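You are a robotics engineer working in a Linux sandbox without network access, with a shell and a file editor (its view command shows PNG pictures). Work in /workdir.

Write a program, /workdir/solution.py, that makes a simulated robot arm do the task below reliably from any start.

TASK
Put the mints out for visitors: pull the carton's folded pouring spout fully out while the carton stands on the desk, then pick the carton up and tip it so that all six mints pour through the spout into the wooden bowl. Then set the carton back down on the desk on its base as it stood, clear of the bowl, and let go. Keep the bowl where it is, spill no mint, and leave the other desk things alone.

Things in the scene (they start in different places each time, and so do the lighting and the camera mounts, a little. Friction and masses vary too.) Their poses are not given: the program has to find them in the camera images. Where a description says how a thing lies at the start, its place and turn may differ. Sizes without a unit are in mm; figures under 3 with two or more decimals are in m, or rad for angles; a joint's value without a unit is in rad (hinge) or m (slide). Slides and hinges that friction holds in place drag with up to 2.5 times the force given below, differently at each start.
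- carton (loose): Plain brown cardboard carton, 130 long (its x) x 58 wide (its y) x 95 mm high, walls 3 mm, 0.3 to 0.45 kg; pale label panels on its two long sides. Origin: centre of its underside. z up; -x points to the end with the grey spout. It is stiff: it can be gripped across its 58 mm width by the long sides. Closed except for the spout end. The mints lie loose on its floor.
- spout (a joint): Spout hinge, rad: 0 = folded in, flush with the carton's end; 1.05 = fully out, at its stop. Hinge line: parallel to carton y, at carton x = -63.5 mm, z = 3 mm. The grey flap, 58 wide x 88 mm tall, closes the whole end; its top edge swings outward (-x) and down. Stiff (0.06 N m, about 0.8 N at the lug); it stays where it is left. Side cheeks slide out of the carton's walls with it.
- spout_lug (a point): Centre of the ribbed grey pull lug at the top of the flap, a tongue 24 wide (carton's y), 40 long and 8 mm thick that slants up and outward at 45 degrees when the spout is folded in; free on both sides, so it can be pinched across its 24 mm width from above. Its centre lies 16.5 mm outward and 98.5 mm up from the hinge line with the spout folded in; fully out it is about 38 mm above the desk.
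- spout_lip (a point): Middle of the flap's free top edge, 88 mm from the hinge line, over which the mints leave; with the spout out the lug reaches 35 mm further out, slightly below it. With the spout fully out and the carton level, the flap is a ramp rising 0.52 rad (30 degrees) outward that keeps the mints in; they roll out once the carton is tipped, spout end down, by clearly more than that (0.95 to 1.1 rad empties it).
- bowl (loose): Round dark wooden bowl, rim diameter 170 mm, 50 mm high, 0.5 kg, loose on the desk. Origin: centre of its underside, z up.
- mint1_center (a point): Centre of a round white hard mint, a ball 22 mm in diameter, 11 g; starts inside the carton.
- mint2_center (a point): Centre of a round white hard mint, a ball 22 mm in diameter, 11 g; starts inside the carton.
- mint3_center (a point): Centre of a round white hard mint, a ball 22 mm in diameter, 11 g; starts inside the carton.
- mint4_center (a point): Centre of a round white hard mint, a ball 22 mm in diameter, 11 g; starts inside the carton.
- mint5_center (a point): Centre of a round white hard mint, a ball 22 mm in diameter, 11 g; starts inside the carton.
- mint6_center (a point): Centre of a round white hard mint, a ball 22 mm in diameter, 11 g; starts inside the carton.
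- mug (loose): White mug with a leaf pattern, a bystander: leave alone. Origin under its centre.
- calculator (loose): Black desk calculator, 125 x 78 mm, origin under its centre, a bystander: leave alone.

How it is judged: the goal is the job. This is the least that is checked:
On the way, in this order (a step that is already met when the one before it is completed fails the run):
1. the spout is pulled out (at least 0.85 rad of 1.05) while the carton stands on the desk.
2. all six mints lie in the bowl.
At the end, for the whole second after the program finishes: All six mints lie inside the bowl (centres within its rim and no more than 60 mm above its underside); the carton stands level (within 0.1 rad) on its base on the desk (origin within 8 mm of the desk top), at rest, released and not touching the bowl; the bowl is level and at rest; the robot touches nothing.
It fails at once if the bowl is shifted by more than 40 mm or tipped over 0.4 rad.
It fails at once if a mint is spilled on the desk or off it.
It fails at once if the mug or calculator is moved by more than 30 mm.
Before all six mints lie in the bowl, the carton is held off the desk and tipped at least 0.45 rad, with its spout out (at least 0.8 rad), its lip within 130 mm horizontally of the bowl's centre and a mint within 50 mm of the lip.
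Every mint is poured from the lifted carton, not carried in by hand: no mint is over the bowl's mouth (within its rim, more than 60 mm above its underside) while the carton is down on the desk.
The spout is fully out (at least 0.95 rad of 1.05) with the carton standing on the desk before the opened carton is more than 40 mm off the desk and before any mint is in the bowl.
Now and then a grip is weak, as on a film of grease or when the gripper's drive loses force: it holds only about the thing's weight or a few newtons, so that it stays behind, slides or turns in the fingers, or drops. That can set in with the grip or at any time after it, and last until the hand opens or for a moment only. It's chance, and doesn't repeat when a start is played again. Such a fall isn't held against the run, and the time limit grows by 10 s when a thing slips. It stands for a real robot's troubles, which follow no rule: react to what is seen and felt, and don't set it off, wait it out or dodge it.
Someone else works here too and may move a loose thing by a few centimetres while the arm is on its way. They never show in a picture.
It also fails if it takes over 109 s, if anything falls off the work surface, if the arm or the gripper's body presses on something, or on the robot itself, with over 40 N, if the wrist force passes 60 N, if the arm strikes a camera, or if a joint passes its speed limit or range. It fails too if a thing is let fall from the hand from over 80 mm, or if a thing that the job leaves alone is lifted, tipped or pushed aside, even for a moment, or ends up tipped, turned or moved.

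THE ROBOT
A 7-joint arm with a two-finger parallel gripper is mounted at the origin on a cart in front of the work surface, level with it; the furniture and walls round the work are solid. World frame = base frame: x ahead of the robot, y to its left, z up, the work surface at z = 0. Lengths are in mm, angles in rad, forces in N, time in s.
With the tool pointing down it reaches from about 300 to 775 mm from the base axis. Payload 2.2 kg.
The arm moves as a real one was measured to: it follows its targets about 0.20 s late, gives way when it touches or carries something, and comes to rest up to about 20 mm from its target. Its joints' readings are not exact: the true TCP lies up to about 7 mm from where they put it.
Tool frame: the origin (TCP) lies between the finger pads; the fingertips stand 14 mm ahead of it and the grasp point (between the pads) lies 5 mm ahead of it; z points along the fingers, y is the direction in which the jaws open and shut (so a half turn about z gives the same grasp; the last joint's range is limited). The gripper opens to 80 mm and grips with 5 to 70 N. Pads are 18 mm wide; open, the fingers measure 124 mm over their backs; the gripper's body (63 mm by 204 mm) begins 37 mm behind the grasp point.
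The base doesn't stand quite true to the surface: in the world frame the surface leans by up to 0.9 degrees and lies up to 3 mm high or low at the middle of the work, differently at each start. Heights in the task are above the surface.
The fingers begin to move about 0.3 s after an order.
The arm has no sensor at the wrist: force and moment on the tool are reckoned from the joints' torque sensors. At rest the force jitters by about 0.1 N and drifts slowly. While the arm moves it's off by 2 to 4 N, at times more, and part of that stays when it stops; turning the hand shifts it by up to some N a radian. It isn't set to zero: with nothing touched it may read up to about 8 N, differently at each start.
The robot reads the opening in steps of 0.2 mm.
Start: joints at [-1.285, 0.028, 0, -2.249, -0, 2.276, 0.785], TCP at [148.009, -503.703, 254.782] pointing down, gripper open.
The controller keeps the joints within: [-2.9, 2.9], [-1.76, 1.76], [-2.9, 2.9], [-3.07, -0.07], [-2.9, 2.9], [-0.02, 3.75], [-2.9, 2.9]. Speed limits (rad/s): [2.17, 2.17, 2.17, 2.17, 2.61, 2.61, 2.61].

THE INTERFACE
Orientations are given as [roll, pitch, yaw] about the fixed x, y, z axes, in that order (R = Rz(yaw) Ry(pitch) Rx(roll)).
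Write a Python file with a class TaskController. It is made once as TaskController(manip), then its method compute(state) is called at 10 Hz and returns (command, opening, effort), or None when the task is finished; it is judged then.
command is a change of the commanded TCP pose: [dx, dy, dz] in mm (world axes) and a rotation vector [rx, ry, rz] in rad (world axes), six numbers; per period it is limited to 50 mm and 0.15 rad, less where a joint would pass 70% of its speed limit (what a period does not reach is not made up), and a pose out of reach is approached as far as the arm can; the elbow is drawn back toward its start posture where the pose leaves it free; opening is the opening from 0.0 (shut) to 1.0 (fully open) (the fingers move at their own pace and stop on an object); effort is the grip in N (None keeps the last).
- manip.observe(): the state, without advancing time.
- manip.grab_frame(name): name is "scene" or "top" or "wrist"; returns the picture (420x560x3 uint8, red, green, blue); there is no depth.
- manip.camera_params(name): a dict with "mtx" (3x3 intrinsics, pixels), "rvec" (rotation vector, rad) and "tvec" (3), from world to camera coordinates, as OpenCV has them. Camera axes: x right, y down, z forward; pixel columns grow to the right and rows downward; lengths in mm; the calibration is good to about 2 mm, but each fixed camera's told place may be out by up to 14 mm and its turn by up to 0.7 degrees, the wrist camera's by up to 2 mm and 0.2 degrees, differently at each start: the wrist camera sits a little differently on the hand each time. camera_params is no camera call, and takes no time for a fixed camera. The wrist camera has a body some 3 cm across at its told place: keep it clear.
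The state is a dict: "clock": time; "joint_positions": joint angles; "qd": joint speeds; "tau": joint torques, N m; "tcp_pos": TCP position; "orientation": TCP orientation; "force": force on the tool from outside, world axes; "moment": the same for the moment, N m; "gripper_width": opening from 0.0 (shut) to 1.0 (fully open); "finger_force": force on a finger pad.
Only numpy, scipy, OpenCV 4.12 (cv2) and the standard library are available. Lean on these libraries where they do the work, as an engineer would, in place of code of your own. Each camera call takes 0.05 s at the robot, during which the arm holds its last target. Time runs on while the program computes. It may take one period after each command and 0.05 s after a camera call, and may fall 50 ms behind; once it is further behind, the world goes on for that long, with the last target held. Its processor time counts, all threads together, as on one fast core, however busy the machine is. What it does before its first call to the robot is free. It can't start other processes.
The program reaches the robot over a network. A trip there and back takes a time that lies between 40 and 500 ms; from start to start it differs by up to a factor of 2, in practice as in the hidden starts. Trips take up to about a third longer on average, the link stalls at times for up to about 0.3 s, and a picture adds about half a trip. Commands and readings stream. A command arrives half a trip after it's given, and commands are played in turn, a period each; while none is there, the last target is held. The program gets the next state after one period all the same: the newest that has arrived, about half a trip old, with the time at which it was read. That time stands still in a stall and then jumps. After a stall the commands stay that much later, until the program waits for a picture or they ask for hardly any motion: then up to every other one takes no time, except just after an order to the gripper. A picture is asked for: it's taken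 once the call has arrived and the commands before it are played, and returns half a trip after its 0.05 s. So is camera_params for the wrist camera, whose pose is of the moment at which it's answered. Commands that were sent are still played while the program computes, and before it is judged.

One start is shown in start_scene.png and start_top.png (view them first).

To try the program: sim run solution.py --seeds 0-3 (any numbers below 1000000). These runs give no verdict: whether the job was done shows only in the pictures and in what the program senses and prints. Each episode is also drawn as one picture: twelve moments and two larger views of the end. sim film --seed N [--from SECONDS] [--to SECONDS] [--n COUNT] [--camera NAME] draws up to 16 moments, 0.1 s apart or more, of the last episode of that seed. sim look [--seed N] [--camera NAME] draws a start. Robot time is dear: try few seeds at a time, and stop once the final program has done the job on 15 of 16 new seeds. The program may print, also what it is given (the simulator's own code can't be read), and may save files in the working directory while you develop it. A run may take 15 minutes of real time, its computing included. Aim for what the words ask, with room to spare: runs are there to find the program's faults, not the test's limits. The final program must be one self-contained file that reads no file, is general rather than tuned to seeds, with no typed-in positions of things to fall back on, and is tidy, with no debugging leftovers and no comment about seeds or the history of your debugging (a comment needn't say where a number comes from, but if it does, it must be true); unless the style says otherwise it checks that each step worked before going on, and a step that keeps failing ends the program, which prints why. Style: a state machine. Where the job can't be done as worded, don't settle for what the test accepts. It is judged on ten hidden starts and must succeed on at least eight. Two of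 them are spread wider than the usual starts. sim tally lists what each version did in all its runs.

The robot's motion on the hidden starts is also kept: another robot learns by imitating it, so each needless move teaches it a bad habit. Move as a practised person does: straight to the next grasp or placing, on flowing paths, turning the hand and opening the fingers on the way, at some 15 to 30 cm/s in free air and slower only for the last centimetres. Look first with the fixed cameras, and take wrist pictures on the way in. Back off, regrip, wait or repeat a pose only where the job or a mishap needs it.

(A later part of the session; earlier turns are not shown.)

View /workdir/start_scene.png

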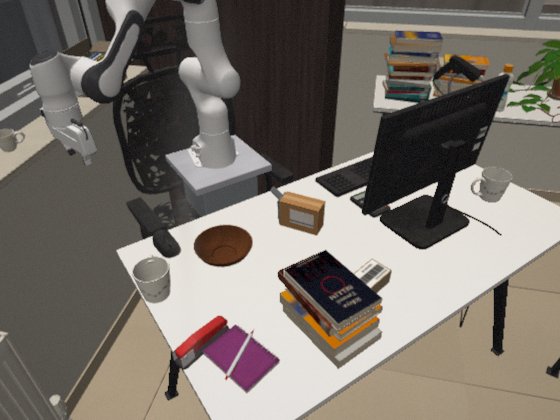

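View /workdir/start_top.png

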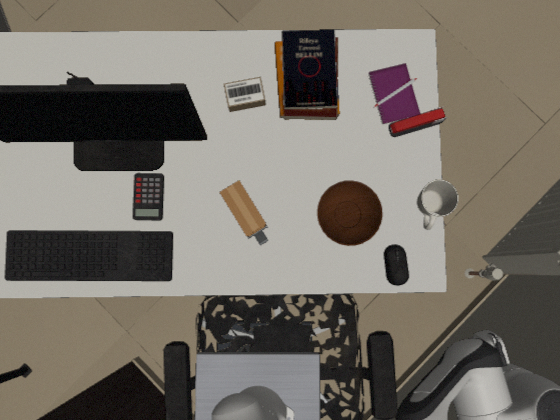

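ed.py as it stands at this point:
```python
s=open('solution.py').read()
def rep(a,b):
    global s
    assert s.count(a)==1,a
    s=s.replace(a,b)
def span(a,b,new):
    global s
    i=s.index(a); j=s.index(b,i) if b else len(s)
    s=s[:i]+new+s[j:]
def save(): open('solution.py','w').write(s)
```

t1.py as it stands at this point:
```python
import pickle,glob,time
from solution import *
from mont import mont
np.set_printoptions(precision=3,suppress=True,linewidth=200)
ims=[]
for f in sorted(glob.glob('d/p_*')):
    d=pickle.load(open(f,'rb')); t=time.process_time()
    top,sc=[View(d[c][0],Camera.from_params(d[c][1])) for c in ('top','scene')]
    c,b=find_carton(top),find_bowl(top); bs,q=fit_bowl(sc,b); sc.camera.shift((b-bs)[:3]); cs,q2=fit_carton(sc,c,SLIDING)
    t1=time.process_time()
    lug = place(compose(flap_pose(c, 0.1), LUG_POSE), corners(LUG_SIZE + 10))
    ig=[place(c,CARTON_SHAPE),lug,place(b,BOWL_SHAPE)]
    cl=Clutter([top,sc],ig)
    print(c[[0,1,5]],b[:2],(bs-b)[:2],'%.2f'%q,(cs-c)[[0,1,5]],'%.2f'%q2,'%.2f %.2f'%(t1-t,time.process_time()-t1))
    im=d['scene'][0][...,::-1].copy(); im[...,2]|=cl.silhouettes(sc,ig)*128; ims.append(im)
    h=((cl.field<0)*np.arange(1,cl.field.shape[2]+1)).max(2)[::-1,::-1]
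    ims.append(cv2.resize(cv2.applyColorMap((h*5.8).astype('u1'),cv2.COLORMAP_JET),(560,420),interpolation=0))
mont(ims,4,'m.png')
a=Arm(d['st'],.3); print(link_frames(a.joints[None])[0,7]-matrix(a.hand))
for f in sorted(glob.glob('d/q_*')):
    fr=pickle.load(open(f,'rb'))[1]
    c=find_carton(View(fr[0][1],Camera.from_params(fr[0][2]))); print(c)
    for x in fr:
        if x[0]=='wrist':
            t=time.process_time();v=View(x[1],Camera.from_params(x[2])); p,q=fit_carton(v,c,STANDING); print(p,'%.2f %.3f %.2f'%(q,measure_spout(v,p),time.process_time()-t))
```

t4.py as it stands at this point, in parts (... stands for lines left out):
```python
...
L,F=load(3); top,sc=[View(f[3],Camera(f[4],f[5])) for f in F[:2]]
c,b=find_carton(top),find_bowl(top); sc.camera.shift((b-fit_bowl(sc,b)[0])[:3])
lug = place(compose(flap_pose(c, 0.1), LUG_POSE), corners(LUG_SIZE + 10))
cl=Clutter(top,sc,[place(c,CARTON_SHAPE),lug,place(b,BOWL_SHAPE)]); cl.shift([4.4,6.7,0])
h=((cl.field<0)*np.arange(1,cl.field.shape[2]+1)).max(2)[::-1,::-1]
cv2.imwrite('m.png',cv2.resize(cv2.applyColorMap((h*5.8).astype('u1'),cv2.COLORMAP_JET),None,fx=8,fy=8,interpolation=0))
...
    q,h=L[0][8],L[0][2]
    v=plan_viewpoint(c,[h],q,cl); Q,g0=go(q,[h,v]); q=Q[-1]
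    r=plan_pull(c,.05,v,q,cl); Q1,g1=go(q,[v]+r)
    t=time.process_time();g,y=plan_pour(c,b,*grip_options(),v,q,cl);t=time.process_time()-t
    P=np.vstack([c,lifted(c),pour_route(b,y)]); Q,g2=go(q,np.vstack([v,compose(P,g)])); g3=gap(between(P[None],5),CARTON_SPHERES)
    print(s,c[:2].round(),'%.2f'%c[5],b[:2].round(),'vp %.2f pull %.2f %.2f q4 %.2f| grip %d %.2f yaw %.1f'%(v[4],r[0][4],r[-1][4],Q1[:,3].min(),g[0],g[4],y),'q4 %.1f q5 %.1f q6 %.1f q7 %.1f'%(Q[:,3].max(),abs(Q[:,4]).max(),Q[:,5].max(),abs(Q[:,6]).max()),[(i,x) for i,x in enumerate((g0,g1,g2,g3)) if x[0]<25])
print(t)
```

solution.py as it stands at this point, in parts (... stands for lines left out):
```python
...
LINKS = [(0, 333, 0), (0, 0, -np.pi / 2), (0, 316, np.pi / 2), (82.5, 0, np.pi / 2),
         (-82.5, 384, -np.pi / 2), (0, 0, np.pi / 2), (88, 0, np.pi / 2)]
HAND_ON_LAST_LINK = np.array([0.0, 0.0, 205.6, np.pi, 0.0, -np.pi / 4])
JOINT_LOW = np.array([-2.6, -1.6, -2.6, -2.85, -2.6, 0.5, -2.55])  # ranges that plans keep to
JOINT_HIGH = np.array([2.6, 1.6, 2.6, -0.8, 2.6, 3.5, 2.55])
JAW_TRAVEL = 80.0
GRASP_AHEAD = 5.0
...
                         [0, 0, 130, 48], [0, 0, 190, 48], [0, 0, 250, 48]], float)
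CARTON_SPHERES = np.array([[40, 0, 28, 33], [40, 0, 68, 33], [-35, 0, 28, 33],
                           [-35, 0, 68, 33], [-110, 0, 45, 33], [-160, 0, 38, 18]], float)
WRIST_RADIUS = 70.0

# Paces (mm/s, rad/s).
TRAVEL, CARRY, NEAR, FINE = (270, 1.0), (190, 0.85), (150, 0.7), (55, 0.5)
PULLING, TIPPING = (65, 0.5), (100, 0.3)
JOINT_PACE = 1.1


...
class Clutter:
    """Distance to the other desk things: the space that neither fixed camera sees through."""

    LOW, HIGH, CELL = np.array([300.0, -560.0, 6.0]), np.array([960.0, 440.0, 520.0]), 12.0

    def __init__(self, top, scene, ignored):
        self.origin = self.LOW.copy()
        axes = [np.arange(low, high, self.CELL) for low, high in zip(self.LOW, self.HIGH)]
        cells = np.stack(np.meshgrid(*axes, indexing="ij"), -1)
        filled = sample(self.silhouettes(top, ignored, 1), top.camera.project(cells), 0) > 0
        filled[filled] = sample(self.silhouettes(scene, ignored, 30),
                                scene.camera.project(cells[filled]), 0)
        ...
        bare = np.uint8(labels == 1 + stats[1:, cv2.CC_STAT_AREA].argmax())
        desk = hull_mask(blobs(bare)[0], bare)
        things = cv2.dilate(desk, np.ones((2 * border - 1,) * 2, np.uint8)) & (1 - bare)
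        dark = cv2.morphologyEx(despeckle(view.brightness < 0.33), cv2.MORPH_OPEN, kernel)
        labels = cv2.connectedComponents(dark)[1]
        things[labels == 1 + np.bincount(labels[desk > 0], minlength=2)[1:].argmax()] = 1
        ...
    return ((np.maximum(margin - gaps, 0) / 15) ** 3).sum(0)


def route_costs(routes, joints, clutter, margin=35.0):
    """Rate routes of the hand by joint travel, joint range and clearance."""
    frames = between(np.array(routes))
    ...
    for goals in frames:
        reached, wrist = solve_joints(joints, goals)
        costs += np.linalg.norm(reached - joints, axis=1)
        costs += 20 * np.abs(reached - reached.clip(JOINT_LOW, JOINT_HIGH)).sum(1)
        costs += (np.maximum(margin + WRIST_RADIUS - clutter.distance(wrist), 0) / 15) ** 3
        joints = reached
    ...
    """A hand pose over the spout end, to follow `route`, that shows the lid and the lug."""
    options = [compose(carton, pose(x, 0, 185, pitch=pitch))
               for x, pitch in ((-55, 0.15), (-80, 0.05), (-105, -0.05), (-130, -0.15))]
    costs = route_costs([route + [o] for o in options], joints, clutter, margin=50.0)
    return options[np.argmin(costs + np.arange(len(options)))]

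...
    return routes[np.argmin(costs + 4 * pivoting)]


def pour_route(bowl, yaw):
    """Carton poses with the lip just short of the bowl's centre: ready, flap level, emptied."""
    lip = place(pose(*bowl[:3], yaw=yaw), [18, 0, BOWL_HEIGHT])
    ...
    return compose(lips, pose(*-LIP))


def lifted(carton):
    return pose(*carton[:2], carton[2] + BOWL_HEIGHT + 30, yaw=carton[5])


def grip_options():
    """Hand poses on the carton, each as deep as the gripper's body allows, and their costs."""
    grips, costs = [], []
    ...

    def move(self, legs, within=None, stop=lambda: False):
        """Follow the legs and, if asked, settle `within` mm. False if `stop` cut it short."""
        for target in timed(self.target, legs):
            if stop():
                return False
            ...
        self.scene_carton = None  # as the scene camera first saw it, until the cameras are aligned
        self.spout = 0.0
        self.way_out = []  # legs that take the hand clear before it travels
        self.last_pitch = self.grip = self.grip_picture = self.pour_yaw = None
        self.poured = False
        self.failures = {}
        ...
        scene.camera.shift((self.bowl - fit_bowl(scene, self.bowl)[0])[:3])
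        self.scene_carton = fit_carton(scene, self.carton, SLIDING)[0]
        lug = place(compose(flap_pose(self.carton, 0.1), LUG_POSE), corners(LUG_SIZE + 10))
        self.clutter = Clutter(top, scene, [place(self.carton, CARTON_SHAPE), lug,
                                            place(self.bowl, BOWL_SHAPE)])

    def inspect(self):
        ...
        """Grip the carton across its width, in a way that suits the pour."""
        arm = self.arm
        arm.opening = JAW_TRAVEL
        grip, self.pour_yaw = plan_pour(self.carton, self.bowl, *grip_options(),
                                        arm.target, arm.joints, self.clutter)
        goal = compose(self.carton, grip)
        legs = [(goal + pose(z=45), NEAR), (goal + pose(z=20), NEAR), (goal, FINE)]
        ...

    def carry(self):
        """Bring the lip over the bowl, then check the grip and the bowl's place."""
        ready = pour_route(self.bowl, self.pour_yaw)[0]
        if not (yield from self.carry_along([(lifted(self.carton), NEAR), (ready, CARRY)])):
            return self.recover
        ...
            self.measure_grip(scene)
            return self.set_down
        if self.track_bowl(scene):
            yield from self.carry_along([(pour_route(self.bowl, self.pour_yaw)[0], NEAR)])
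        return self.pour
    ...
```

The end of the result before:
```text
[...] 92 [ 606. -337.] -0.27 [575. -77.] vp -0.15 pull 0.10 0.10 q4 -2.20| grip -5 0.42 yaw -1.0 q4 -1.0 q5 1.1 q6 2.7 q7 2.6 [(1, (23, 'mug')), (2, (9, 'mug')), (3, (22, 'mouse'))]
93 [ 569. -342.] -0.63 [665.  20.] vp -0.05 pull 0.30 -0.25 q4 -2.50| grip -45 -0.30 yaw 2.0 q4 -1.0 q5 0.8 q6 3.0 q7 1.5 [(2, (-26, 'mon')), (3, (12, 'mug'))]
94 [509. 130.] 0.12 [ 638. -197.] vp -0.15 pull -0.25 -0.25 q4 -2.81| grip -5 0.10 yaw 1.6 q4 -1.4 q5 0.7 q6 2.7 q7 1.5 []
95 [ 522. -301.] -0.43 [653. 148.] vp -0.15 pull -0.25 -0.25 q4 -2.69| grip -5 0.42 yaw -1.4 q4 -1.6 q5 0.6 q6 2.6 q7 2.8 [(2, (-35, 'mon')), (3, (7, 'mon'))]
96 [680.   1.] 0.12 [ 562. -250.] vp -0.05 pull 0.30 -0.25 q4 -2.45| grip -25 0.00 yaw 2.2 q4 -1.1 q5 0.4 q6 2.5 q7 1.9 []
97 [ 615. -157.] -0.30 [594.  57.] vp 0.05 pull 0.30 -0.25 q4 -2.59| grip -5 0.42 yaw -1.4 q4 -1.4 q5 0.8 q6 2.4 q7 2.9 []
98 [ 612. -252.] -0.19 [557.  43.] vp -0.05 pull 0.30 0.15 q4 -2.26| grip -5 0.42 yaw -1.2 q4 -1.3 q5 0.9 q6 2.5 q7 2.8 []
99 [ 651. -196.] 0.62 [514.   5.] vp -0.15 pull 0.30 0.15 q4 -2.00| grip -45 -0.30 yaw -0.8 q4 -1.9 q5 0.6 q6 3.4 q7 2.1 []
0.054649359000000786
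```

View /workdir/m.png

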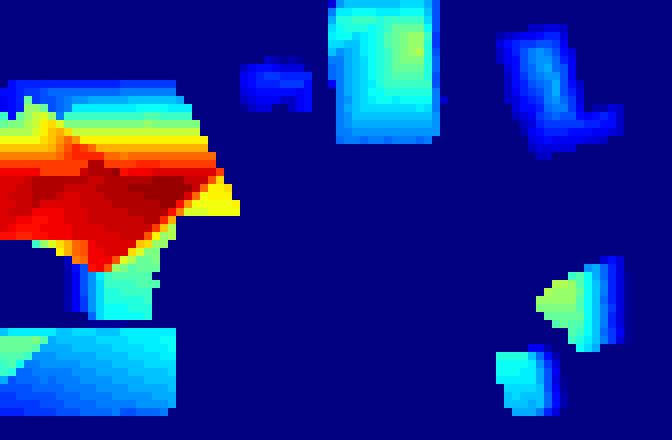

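```bash
cd /workdir; python3 - <<'E'
from ed import *
span("        filled = sample(self.silhouettes(top","        dark = cv2",'''        filled = np.ones(cells.shape[:3], bool)
        for view in views:
            pixels = view.camera.project(cells[filled])
            filled[filled] = sample(self.silhouettes(view, ignored), pixels, 0)
        # Chance crossings of two silhouettes overhang or float; only the monitor's screen does so.
        high = axes[2] > self.SCREEN_EDGE
        filled[..., high] = np.logical_and.accumulate(filled[..., high], axis=2)
        parts = ndimage.label(filled)[0]
        real = np.r_[parts[..., :4].ravel(), np.bincount(parts[filled], minlength=1).argmax()]
        filled &= np.isin(parts, real)
        self.field = self.CELL * (ndimage.distance_transform_edt(~filled) - 0.5)

    def silhouettes(self, view, ignored):
        """Whatever hides the desk, and the dark monitor where it rises past the desk's edge."""
        kernel = np.ones((5, 5), np.uint8)
        floor = (corners(self.HIGH - self.LOW) + (self.HIGH + self.LOW) / 2) * [1, 1, 0]
        bare = cv2.morphologyEx(view.bare, cv2.MORPH_OPEN, kernel)
        desk = hull_mask(np.vstack(blobs(bare & hull_mask(view.camera.project(floor), bare))), bare)
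        labels = cv2.connectedComponents(bare)[1]
        things = desk & (labels != np.bincount(labels[bare > 0]).argmax())
''')
rep("def __init__(self, top, scene, ignored)","def __init__(self, views, ignored)")
rep("440.0, 520.0]), 12.0\n","440.0, 520.0]), 12.0\n    SCREEN_EDGE = 190.0  # a height that the lower edge of a monitor's screen stays under\n")
rep('''Clutter(top, scene, [place(self.carton, CARTON_SHAPE), lug,
                                            place''','''Clutter([top, scene], [place(self.carton, CARTON_SHAPE), lug,
                                              place''')
span("def pour_route","def lifted",'''def pour_route(bowl, yaw, swing):
    """Carton poses with the lip just short of the bowl's centre: ready, flap level, emptied.

    The carton arrives at `yaw` and turns about its lip by `swing` as it tips.
    """
    lips = []
    for tip, height, share in ((0.2, 56, 0.0), (0.5, 30, 0.2), (0.78, 29, 0.6), (1.06, 29, 1.0)):
        over_bowl = pose(*bowl[:3], yaw=yaw + share * swing)
        lips.append(compose(over_bowl, pose(18, 0, BOWL_HEIGHT + height, pitch=-tip)))
    return compose(np.array(lips), pose(*-LIP))


''')
span("def grip_options","def timed",'''def grip_pose(x, pitch):
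    """The hand's pose on the carton, as deep as the gripper's body allows."""
    body = BODY_BEHIND * np.cos(pitch) - BODY_HALF_DEPTH * abs(np.sin(pitch))
    return pose(x, 0, CARTON_SIZE[2] + 7 - body, pitch=pitch)


def plan_pour(carton, bowl, grips, hand, joints, clutter):
    """The grip and the (yaw, swing) over the bowl that make the easiest clear pour."""
    headings = np.array([(yaw, -np.sign(yaw) * swing) for yaw in np.linspace(-2, 2, 17)
                         for swing in (0, 0.4, 0.8, 1.2) if swing <= abs(yaw)])
    paths = np.array([np.vstack([carton, lifted(carton), pour_route(bowl, *h)]) for h in headings])
    routes = np.concatenate([compose(paths.reshape(-1, 6), g).reshape(paths.shape) for g in grips])
    costs = route_costs(np.insert(routes, 0, hand, 1), joints, clutter).reshape(len(grips), -1)
    costs += crowding(clutter, between(paths), CARTON_SPHERES, MARGIN)
    costs += 0.7 * np.abs(headings[:, 0] - carton[5]) + 1.5 * np.abs(headings[:, 1])
    costs += np.c_[[abs(g[0]) / 15 + 2 * abs(g[4]) for g in grips]]
    grip, heading = np.unravel_index(costs.argmin(), costs.shape)
    return grips[grip], headings[heading]


''')
rep("margin=35.0","margin=MARGIN"); rep("margin=50.0","margin=MARGIN + 15")
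rep("WRIST_RADIUS = 70.0\n","""WRIST_RADIUS = 70.0
MARGIN = 35.0

# Ways to grip the carton: place along its length and the hand's lean.
GRIPS = [(-5, 0.42), (-5, 0.28), (-5, 0.1), (-25, 0.2), (-25, 0.0), (-40, -0.1), (-45, -0.3)]
""")
rep("[-2.6, -1.6, -2.6, -2.85, -2.6, 0.5, -2.55]","[-2.6, -1.6, -2.6, -2.8, -2.6, 0.5, -2.5]")
rep("[2.6, 1.6, 2.6, -0.8, 2.6, 3.5, 2.55]","[2.6, 1.6, 2.6, -1.0, 2.6, 3.4, 2.5]")
rep("costs += 20 * np.abs(reached - reached.clip(JOINT_LOW, JOINT_HIGH)).sum(1)","costs += ((np.abs(reached - reached.clip(JOINT_LOW, JOINT_HIGH)) / 0.1) ** 3).sum(1)")
rep('''        grip, self.pour_yaw = plan_pour(self.carton, self.bowl, *grip_options(),
                                        arm''','''        grip, self.heading = plan_pour(self.carton, self.bowl, [grip_pose(*g) for g in GRIPS],
                                       arm''')
import ed
ed.s=ed.s.replace("bowl, self.pour_yaw","bowl, *self.heading").replace("self.pour_yaw","self.heading").replace("timed(self.target, legs)","timed(self.target, self.joints, legs)")
save()
E
sed -i 's/\*grip_options()/[grip_pose(*g) for g in GRIPS]/; s/pour_route(b,y)/pour_route(b,*y)/; s/yaw %.1f/yaw %.2f %.1f/; s/g\[4\],y)/g[4],*y)/; s/Clutter(top,sc,/Clutter([top,sc],/' t4.py; sed -i "s/yaw %.2f bowl/heading %s bowl/; s/s.pour_yaw/s.heading/" wrap.txt; python3 t4.py; python3 t1.py >/dev/null
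```

View /workdir/m.png

```text
0 [592.   6.] -0.48 [ 544. -264.] vp 0.15 pull 0.30 -0.05 q4 -2.54| grip -5 0.28 yaw -0.50 0.0 q4 -1.1 q5 0.1 q6 3.4 q7 1.3 []
1 [ 525. -199.] 0.17 [653.  45.] vp 0.15 pull 0.30 -0.25 q4 -2.65| grip -5 0.42 yaw -1.50 0.4 q4 -1.7 q5 0.8 q6 2.4 q7 2.6 [(2, (22, 'mon'))]
2 [ 528. -184.] 0.21 [612.  54.] vp 0.15 pull 0.30 -0.25 q4 -2.65| grip -5 0.10 yaw 2.00 -0.0 q4 -1.7 q5 0.8 q6 2.5 q7 1.6 [(2, (-1, 'mon'))]
3 [ 524. -177.] 0.25 [506.  32.] vp 0.15 pull 0.30 -0.25 q4 -2.65| grip -5 0.10 yaw 1.25 -0.0 q4 -2.2 q5 1.4 q6 2.7 q7 1.6 []
4 [591.  55.] -0.14 [ 559. -277.] vp 0.15 pull 0.30 -0.05 q4 -2.60| grip -5 0.10 yaw 1.00 -0.0 q4 -1.8 q5 1.1 q6 2.4 q7 1.4 []
5 [ 639. -273.] -0.00 [587. -13.] vp 0.15 pull 0.30 0.15 q4 -2.10| grip -5 0.10 yaw 2.00 -0.0 q4 -1.5 q5 0.7 q6 2.5 q7 1.7 []
6 [549. 104.] 0.08 [ 591. -140.] vp 0.15 pull 0.30 -0.05 q4 -2.73| grip -5 0.10 yaw 1.25 -0.0 q4 -1.9 q5 1.1 q6 2.5 q7 1.5 []
7 [ 637. -209.] 0.44 [650.  -5.] vp 0.15 pull 0.30 0.15 q4 -2.07| grip -5 0.28 yaw 2.00 -0.0 q4 -1.5 q5 0.6 q6 2.4 q7 1.5 [(2, (-11, 'mon'))]
8 [506. 161.] 0.62 [ 658. -205.] vp 0.15 pull 0.30 -0.25 q4 -2.84| grip -5 0.10 yaw 1.50 -0.0 q4 -1.4 q5 0.8 q6 2.5 q7 1.4 []
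9 [ 578. -252.] 0.26 [678.  11.] vp 0.15 pull 0.30 0.15 q4 -2.25| grip -5 0.42 yaw -1.75 0.4 q4 -1.5 q5 0.7 q6 2.3 q7 2.6 [(1, (24, 'mug')), (2, (-5, 'mon')), (3, (19, 'mouse'))]
10 [631.  20.] -0.06 [ 615. -302.] vp 0.15 pull 0.30 -0.25 q4 -2.60| grip -25 0.00 yaw 1.25 -0.0 q4 -1.4 q5 0.9 q6 2.6 q7 1.4 []
11 [ 613. -174.] -0.31 [614.  42.] vp 0.15 pull 0.30 -0.25 q4 -2.59| grip -5 0.10 yaw 2.00 -0.0 q4 -1.7 q5 0.8 q6 2.5 q7 1.6 [(2, (1, 'mon'))]
12 [ 533. -204.] 0.01 [614.  55.] vp 0.15 pull 0.30 -0.25 q4 -2.69| grip -5 0.10 yaw 2.00 -0.0 q4 -1.7 q5 0.8 q6 2.5 q7 1.6 [(2, (-4, 'mon'))]
13 [635.  60.] 0.29 [ 545. -286.] vp 0.15 pull 0.30 -0.25 q4 -2.57| grip -40 -0.10 yaw 1.00 -0.0 q4 -1.8 q5 1.2 q6 2.7 q7 1.6 []
14 [ 523. -231.] -0.02 [594.  75.] vp 0.15 pull 0.30 -0.25 q4 -2.68| grip -5 0.10 yaw 1.75 -0.0 q4 -1.9 q5 1.0 q6 2.5 q7 1.5 [(2, (1, 'mon'))]
15 [ 632. -289.] -0.21 [631.  16.] vp 0.15 pull 0.30 0.15 q4 -2.14| grip -5 0.28 yaw 2.00 -0.0 q4 -1.3 q5 0.6 q6 2.4 q7 1.5 [(2, (-3, 'mon'))]
16 [ 517. -185.] -0.13 [528. 118.] vp 0.15 pull 0.30 -0.25 q4 -2.83| grip -5 0.10 yaw 1.75 -0.0 q4 -2.1 q5 1.1 q6 2.5 q7 1.6 []
17 [ 573. -290.] -0.15 [602.  48.] vp 0.15 pull -0.10 -0.25 q4 -2.50| grip -5 0.42 yaw -1.25 0.4 q4 -1.4 q5 1.0 q6 2.6 q7 2.5 [(2, (14, 'mon'))]
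18 [ 494. -219.] 0.30 [570.  94.] vp 0.15 pull 0.30 -0.25 q4 -2.62| grip -5 0.10 yaw 1.75 -0.0 q4 -2.0 q5 1.0 q6 2.6 q7 1.5 [(2, (21, 'mon'))]
19 [ 526. -185.] -0.41 [620.  40.] vp 0.15 pull 0.30 -0.25 q4 -2.82| grip -5 0.28 yaw 2.00 -0.0 q4 -1.7 q5 0.6 q6 2.4 q7 1.5 [(2, (-2, 'mon'))]
20 [650. -41.] -0.12 [ 620. -348.] vp 0.15 pull 0.30 -0.25 q4 -2.54| grip -5 0.10 yaw 1.50 -0.0 q4 -1.1 q5 0.7 q6 2.3 q7 1.5 []
21 [ 520. -101.] -0.32 [ 643. -288.] vp 0.15 pull 0.30 -0.05 q4 -2.81| grip -5 0.10 yaw 1.50 -0.0 q4 -1.2 q5 0.7 q6 2.6 q7 1.4 []
22 [585.   3.] -0.27 [ 600. -287.] vp 0.15 pull 0.30 -0.05 q4 -2.62| grip -5 0.10 yaw 1.25 -0.0 q4 -1.6 q5 0.9 q6 2.5 q7 1.4 []
23 [549. 132.] -0.15 [ 597. -252.] vp 0.15 pull 0.30 -0.05 q4 -2.66| grip -5 0.10 yaw 1.25 -0.0 q4 -1.7 q5 0.9 q6 2.5 q7 1.4 []
24 [ 545. -174.] -0.10 [568.  82.] vp 0.15 pull 0.30 -0.25 q4 -2.76| grip -5 0.10 yaw 1.50 -0.0 q4 -2.0 q5 1.2 q6 2.5 q7 1.5 [(2, (10, 'mon'))]
25 [660. -16.] -0.14 [ 634. -187.] vp 0.15 pull 0.30 -0.25 q4 -2.51| grip -5 0.10 yaw 1.25 -0.0 q4 -1.7 q5 1.0 q6 2.3 q7 1.4 []
26 [ 484. -245.] -0.60 [594.  69.] vp 0.15 pull 0.30 -0.05 q4 -2.77| grip -5 0.42 yaw -1.25 0.4 q4 -1.8 q5 1.0 q6 2.6 q7 2.5 [(2, (7, 'mon'))]
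27 [ 649. -132.] -0.40 [ 505. -219.] vp 0.15 pull 0.30 -0.25 q4 -2.48| grip -25 0.00 yaw 0.75 -0.0 q4 -1.9 q5 1.4 q6 2.7 q7 1.6 []
28 [690.  50.] -0.59 [ 484. -226.] vp 0.05 pull -0.25 -0.25 q4 -2.18| grip -5 0.42 yaw 0.75 -0.0 q4 -1.2 q5 1.0 q6 2.5 q7 1.6 [(0, (-6, 'mon')), (1, (-1, 'mon')), (2, (-35, 'mon'))]
29 [ 642. -109.] 0.38 [607.  84.] vp 0.15 pull 0.30 -0.25 q4 -2.39| grip -5 0.10 yaw 2.00 -0.0 q4 -1.7 q5 0.8 q6 2.4 q7 1.6 [(2, (-8, 'mon'))]
30 [682.  22.] 0.72 [ 588. -209.] vp 0.15 pull 0.30 -0.25 q4 -2.22| grip -45 -0.30 yaw 1.25 -0.4 q4 -1.8 q5 1.5 q6 2.8 q7 1.7 []
31 [ 541. -177.] 0.26 [642.  -0.] vp 0.15 pull 0.30 -0.25 q4 -2.61| grip -5 0.42 yaw 2.00 -0.0 q4 -1.6 q5 0.5 q6 2.4 q7 1.5 [(2, (-6, 'mon'))]
32 [520. -90.] 0.22 [ 590. -278.] vp 0.15 pull 0.30 -0.05 q4 -2.77| grip -5 0.10 yaw 1.25 -0.0 q4 -1.6 q5 0.9 q6 2.6 q7 1.5 []
33 [ 642. -229.] -0.08 [573. -77.] vp 0.15 pull 0.30 -0.25 q4 -2.41| grip -5 0.10 yaw 1.50 -0.0 q4 -1.6 q5 1.0 q6 2.5 q7 1.5 []
34 [580. 139.] 0.05 [ 647. -126.] vp 0.15 pull 0.30 -0.25 q4 -2.69| grip -25 0.00 yaw 2.00 -0.0 q4 -1.2 q5 0.6 q6 2.6 q7 1.6 []
35 [ 520. -270.] 0.41 [520.  35.] vp 0.15 pull -0.25 -0.25 q4 -2.39| grip -5 0.42 yaw 1.25 -0.0 q4 -1.8 q5 1.0 q6 2.5 q7 1.2 [(2, (22, 'mon')), (3, (-4, 'mouse'))]
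36 [575. -82.] -0.42 [ 608. -300.] vp 0.15 pull 0.30 -0.05 q4 -2.63| grip -5 0.10 yaw 1.25 -0.0 q4 -1.5 q5 0.9 q6 2.5 q7 1.4 []
37 [ 495. -177.] 0.19 [607.  92.] vp 0.15 pull 0.30 -0.05 q4 -2.73| grip -5 0.10 yaw 2.00 -0.0 q4 -1.7 q5 0.8 q6 2.6 q7 1.6 [(2, (-8, 'mon'))]
38 [626.  80.] 0.09 [ 557. -301.] vp 0.15 pull 0.30 -0.25 q4 -2.61| grip -40 -0.10 yaw 1.25 -0.4 q4 -1.8 q5 1.3 q6 2.7 q7 1.6 [(3, (17, 'mon'))]
39 [ 566. -130.] 0.05 [574. 122.] vp 0.15 pull 0.30 -0.25 q4 -2.72| grip -5 0.10 yaw 2.00 -0.0 q4 -1.9 q5 0.9 q6 2.5 q7 1.6 [(2, (23, 'mon'))]
40 [ 601. -271.] -0.73 [538.  17.] vp 0.15 pull 0.30 -0.25 q4 -2.46| grip -5 0.42 yaw -0.75 0.0 q4 -1.3 q5 1.1 q6 2.7 q7 2.5 []
41 [619. -19.] 0.07 [ 595. -167.] vp 0.15 pull 0.30 -0.25 q4 -2.64| grip -5 0.10 yaw 1.00 -0.0 q4 -1.8 q5 1.2 q6 2.5 q7 1.4 []
42 [583.  43.] 0.21 [ 543. -175.] vp 0.15 pull 0.30 -0.25 q4 -2.74| grip -5 0.10 yaw 1.00 -0.0 q4 -2.0 q5 1.2 q6 2.5 q7 1.5 []
43 [686.  44.] -0.21 [ 609. -316.] vp 0.15 pull -0.25 -0.25 q4 -2.37| grip -45 -0.30 yaw 1.50 -0.0 q4 -0.8 q5 0.9 q6 2.9 q7 1.5 [(0, (3, 'mon')), (1, (15, 'mon')), (2, (7, 'mon'))]
44 [501.  85.] 0.52 [ 652. -280.] vp 0.15 pull 0.30 -0.05 q4 -2.83| grip -5 0.10 yaw 1.50 -0.0 q4 -1.2 q5 0.7 q6 2.6 q7 1.4 []
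45 [563.  51.] 0.48 [ 644. -194.] vp 0.15 pull 0.30 -0.25 q4 -2.70| grip -5 0.10 yaw 1.50 -0.0 q4 -1.5 q5 0.8 q6 2.5 q7 1.4 []
46 [ 606. -244.] -0.32 [605. -92.] vp 0.15 pull 0.30 -0.25 q4 -2.54| grip -5 0.42 yaw -1.00 0.0 q4 -1.3 q5 0.9 q6 2.7 q7 2.4 []
47 [529. -86.] -0.06 [ 658. -224.] vp 0.15 pull 0.30 -0.05 q4 -2.80| grip -5 0.10 yaw 1.50 -0.0 q4 -1.3 q5 0.8 q6 2.5 q7 1.4 []
48 [563. 103.] -0.32 [ 556. -280.] vp 0.15 pull 0.30 -0.05 q4 -2.60| grip -5 0.10 yaw 1.00 -0.0 q4 -1.8 q5 1.0 q6 2.5 q7 1.4 []
49 [ 561. -119.] 0.65 [550.  46.] vp 0.15 pull 0.30 -0.25 q4 -2.46| grip -5 0.10 yaw 1.50 -0.0 q4 -2.1 q5 1.1 q6 2.5 q7 1.5 []
50 [648. -36.] 0.48 [ 607. -277.] vp 0.15 pull 0.30 -0.25 q4 -2.41| grip -5 0.10 yaw 1.25 -0.0 q4 -1.6 q5 0.9 q6 2.3 q7 1.4 []
51 [ 603. -262.] 0.15 [587. -69.] vp 0.15 pull 0.30 0.15 q4 -2.19| grip -5 0.10 yaw 1.50 -0.0 q4 -1.7 q5 1.0 q6 2.4 q7 1.5 [(1, (20, 'mug'))]
52 [ 551. -308.] -0.74 [639.  12.] vp 0.15 pull 0.30 -0.25 q4 -2.57| grip -45 -0.30 yaw 1.75 -0.0 q4 -1.5 q5 1.0 q6 3.0 q7 1.6 [(2, (-6, 'mon'))]
53 [ 539. -193.] -0.09 [530. -15.] vp 0.15 pull 0.30 -0.25 q4 -2.75| grip -5 0.10 yaw 1.50 -0.0 q4 -2.1 q5 1.1 q6 2.5 q7 1.6 []
54 [ 567. -267.] -0.08 [491.  -9.] vp 0.15 pull 0.10 -0.25 q4 -2.53| grip -5 0.42 yaw 0.00 -0.0 q4 -1.5 q5 0.2 q6 3.3 q7 0.8 []
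55 [ 547. -237.] -0.00 [566.  73.] vp 0.15 pull 0.30 -0.25 q4 -2.61| grip -5 0.10 yaw 1.50 -0.0 q4 -2.0 q5 1.2 q6 2.5 q7 1.5 [(2, (12, 'mon'))]
56 [672. -22.] 0.17 [ 555. -204.] vp 0.15 pull 0.30 -0.25 q4 -2.46| grip -5 0.10 yaw 1.00 -0.0 q4 -1.6 q5 1.2 q6 2.5 q7 1.5 []
57 [555.  46.] -0.34 [ 644. -220.] vp 0.15 pull 0.30 -0.05 q4 -2.67| grip -5 0.28 yaw -1.25 0.0 q4 -0.9 q5 1.0 q6 2.6 q7 2.5 []
58 [588. -90.] -0.24 [ 616. -301.] vp 0.15 pull 0.30 -0.25 q4 -2.71| grip -5 0.10 yaw 1.25 -0.0 q4 -1.5 q5 0.8 q6 2.4 q7 1.4 []
59 [513.   7.] -0.20 [ 563. -160.] vp 0.15 pull 0.30 -0.05 q4 -2.85| grip -5 0.10 yaw 1.00 -0.0 q4 -1.9 q5 1.2 q6 2.6 q7 1.5 []
60 [ 611. -176.] 0.60 [519. -48.] vp 0.15 pull 0.30 -0.05 q4 -2.22| grip -5 0.10 yaw 1.25 -0.0 q4 -1.8 q5 1.2 q6 2.6 q7 1.6 []
61 [ 626. -185.] 0.25 [646. 109.] vp 0.15 pull 0.30 -0.25 q4 -2.39| grip -5 0.42 yaw -1.50 0.4 q4 -1.4 q5 0.8 q6 2.3 q7 2.6 [(2, (-35, 'mon'))]
62 [ 561. -110.] -0.20 [627.  25.] vp 0.15 pull 0.30 -0.25 q4 -2.78| grip -5 0.28 yaw 2.00 -0.0 q4 -1.7 q5 0.6 q6 2.4 q7 1.5 [(2, (-3, 'mon'))]
63 [641.  84.] 0.07 [ 623. -287.] vp 0.15 pull 0.10 -0.25 q4 -2.56| grip -45 -0.30 yaw 1.50 -0.0 q4 -0.9 q5 0.9 q6 3.0 q7 1.5 [(0, (21, 'mon')), (3, (7, 'mon'))]
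64 [631.  56.] -0.28 [ 596. -187.] vp 0.15 pull 0.30 -0.25 q4 -2.51| grip -40 -0.10 yaw 1.25 -0.0 q4 -1.8 q5 1.1 q6 2.7 q7 1.6 []
65 [632. -33.] 0.25 [ 570. -286.] vp 0.15 pull 0.30 -0.25 q4 -2.55| grip -5 0.10 yaw 1.00 -0.0 q4 -1.8 q5 1.0 q6 2.4 q7 1.4 []
66 [644.  67.] 0.02 [ 624. -318.] vp 0.15 pull 0.10 -0.25 q4 -2.55| grip -40 -0.10 yaw 1.50 -0.0 q4 -0.9 q5 0.8 q6 2.7 q7 1.5 []
67 [ 524. -304.] -0.43 [ 573. -108.] vp 0.15 pull 0.30 -0.25 q4 -2.68| grip -40 -0.10 yaw 0.75 -0.0 q4 -2.0 q5 1.7 q6 2.8 q7 1.7 []
68 [638.  43.] 0.27 [ 632. -152.] vp 0.15 pull 0.30 -0.25 q4 -2.56| grip -25 0.00 yaw 1.25 -0.0 q4 -1.7 q5 1.1 q6 2.5 q7 1.5 []
69 [635. -59.] 0.09 [ 530. -219.] vp 0.15 pull 0.30 -0.25 q4 -2.57| grip -5 0.10 yaw 0.75 -0.0 q4 -1.8 q5 1.3 q6 2.6 q7 1.5 []
70 [526.  68.] 0.29 [ 631. -164.] vp 0.15 pull 0.30 -0.05 q4 -2.81| grip -5 0.10 yaw 1.25 -0.0 q4 -1.7 q5 1.0 q6 2.5 q7 1.4 []
71 [533. 116.] 0.13 [ 630. -224.] vp 0.15 pull 0.30 -0.05 q4 -2.77| grip -5 0.10 yaw 1.50 -0.0 q4 -1.5 q5 0.8 q6 2.5 q7 1.5 []
72 [ 628. -262.] -0.42 [595.  43.] vp 0.15 pull 0.30 -0.25 q4 -2.45| grip -5 0.42 yaw -1.25 0.4 q4 -1.1 q5 1.0 q6 2.6 q7 2.5 [(2, (22, 'mon'))]
73 [ 552. -306.] -0.69 [588. -50.] vp 0.15 pull 0.30 -0.25 q4 -2.59| grip -40 -0.10 yaw 1.50 -0.0 q4 -1.9 q5 1.1 q6 2.7 q7 1.6 []
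74 [601. -93.] 0.09 [ 588. -276.] vp 0.15 pull 0.30 -0.25 q4 -2.65| grip -5 0.10 yaw 1.25 -0.0 q4 -1.7 q5 0.9 q6 2.4 q7 1.5 []
75 [ 624. -170.] 0.08 [607.  55.] vp 0.15 pull 0.30 -0.25 q4 -2.49| grip -5 0.10 yaw 2.00 -0.0 q4 -1.7 q5 0.8 q6 2.5 q7 1.6 [(2, (2, 'mon'))]
76 [ 628. -217.] -0.55 [520.  68.] vp 0.15 pull 0.30 -0.25 q4 -2.48| grip -5 0.42 yaw -0.50 0.0 q4 -1.3 q5 1.2 q6 2.8 q7 2.5 []
77 [533. -69.] -0.30 [ 528. -308.] vp 0.15 pull 0.30 -0.05 q4 -2.78| grip -5 0.10 yaw 0.75 -0.0 q4 -1.8 q5 1.2 q6 2.5 q7 1.4 []
78 [ 557. -334.] -0.33 [539.   6.] vp 0.15 pull -0.10 -0.25 q4 -2.52| grip -45 -0.30 yaw 1.50 -0.0 q4 -2.0 q5 1.2 q6 3.0 q7 1.8 [(2, (9, 'mug')), (3, (8, 'mouse'))]
79 [549.  91.] 0.21 [ 570. -299.] vp 0.15 pull 0.30 -0.25 q4 -2.83| grip -5 0.10 yaw 1.00 -0.0 q4 -1.7 q5 1.0 q6 2.5 q7 1.4 []
80 [583. -69.] -0.35 [ 575. -219.] vp 0.15 pull 0.30 -0.05 q4 -2.63| grip -5 0.10 yaw 1.00 -0.0 q4 -1.8 q5 1.1 q6 2.5 q7 1.4 []
81 [ 530. -305.] -0.27 [561.  46.] vp 0.15 pull 0.30 -0.25 q4 -2.63| grip -45 -0.30 yaw 2.00 -0.0 q4 -1.7 q5 0.9 q6 3.1 q7 1.7 [(3, (22, 'mouse'))]
82 [ 616. -318.] 0.33 [548.  21.] vp 0.15 pull 0.30 -0.25 q4 -2.11| grip -5 0.10 yaw 1.50 -0.0 q4 -1.5 q5 1.1 q6 2.5 q7 1.5 [(1, (-16, 'mug')), (3, (17, 'mouse'))]
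83 [ 570. -165.] 0.19 [627.  61.] vp 0.15 pull 0.30 -0.25 q4 -2.59| grip -5 0.10 yaw 2.00 -0.0 q4 -1.6 q5 0.8 q6 2.5 q7 1.6 [(2, (-17, 'mon'))]
84 [632. -33.] 0.50 [ 610. -312.] vp 0.15 pull 0.30 -0.25 q4 -2.44| grip -5 0.10 yaw 1.25 -0.0 q4 -1.5 q5 0.8 q6 2.4 q7 1.4 []
85 [ 586. -164.] -0.16 [579.  31.] vp 0.15 pull 0.30 -0.25 q4 -2.67| grip -5 0.10 yaw 1.75 -0.0 q4 -1.9 q5 0.9 q6 2.5 q7 1.6 [(2, (23, 'mon'))]
86 [554.  77.] -0.04 [ 625. -180.] vp 0.15 pull 0.30 -0.05 q4 -2.72| grip -5 0.10 yaw 1.25 -0.0 q4 -1.7 q5 1.0 q6 2.5 q7 1.4 []
87 [613.  89.] 0.60 [ 653. -225.] vp 0.15 pull 0.30 -0.25 q4 -2.53| grip -40 -0.10 yaw 1.75 -0.4 q4 -1.4 q5 1.0 q6 2.7 q7 1.5 [(3, (17, 'mon'))]
88 [ 543. -259.] 0.32 [534.  29.] vp 0.15 pull -0.25 -0.25 q4 -2.41| grip -5 0.10 yaw 1.50 -0.0 q4 -2.0 q5 1.1 q6 2.6 q7 1.6 [(3, (6, 'mouse'))]
89 [ 579. -131.] -0.50 [557. 120.] vp 0.15 pull 0.30 -0.05 q4 -2.60| grip -5 0.42 yaw -0.75 0.0 q4 -1.6 q5 1.0 q6 2.6 q7 2.6 [(2, (-9, 'mon'))]
90 [514. -41.] 0.07 [ 570. -286.] vp 0.15 pull 0.30 -0.05 q4 -2.85| grip -5 0.10 yaw 1.00 -0.0 q4 -1.8 q5 1.0 q6 2.6 q7 1.4 []
91 [530.  14.] -0.22 [ 643. -171.] vp 0.15 pull 0.30 -0.05 q4 -2.79| grip -5 0.10 yaw 1.50 -0.0 q4 -1.5 q5 0.8 q6 2.6 q7 1.4 []
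92 [ 606. -337.] -0.27 [575. -77.] vp -0.05 pull -0.25 -0.25 q4 -2.38| grip -5 0.42 yaw -1.00 0.0 q4 -1.0 q5 1.0 q6 2.7 q7 2.5 [(2, (10, 'mug')), (3, (22, 'mouse'))]
93 [ 569. -342.] -0.63 [665.  20.] vp 0.15 pull 0.10 -0.25 q4 -2.50| grip -45 -0.30 yaw 2.00 -0.0 q4 -1.1 q5 0.9 q6 3.0 q7 1.5 [(2, (-26, 'mon')), (3, (12, 'mug'))]
94 [509. 130.] 0.12 [ 638. -197.] vp 0.15 pull 0.30 -0.05 q4 -2.82| grip -5 0.10 yaw 1.25 -0.0 q4 -1.6 q5 1.0 q6 2.6 q7 1.4 []
95 [ 522. -301.] -0.43 [653. 148.] vp 0.15 pull 0.30 -0.25 q4 -2.69| grip -25 0.00 yaw 2.00 -0.0 q4 -1.5 q5 0.9 q6 2.6 q7 1.5 [(2, (-35, 'mon'))]
96 [680.   1.] 0.12 [ 562. -250.] vp 0.15 pull 0.30 -0.25 q4 -2.45| grip -40 -0.10 yaw 1.25 -0.0 q4 -1.7 q5 1.0 q6 2.6 q7 1.6 []
97 [ 615. -157.] -0.30 [594.  57.] vp 0.15 pull 0.30 -0.25 q4 -2.59| grip -5 0.10 yaw 1.75 -0.0 q4 -1.8 q5 0.9 q6 2.5 q7 1.5 [(2, (4, 'mon'))]
98 [ 612. -252.] -0.19 [557.  43.] vp 0.15 pull 0.30 -0.25 q4 -2.49| grip -5 0.10 yaw 1.75 -0.0 q4 -1.7 q5 1.0 q6 2.5 q7 1.6 []
99 [ 651. -196.] 0.62 [514.   5.] vp 0.15 pull 0.30 0.15 q4 -1.97| grip -5 0.10 yaw 1.25 -0.0 q4 -1.6 q5 1.3 q6 2.6 q7 1.5 []
0.13194014100000118
```

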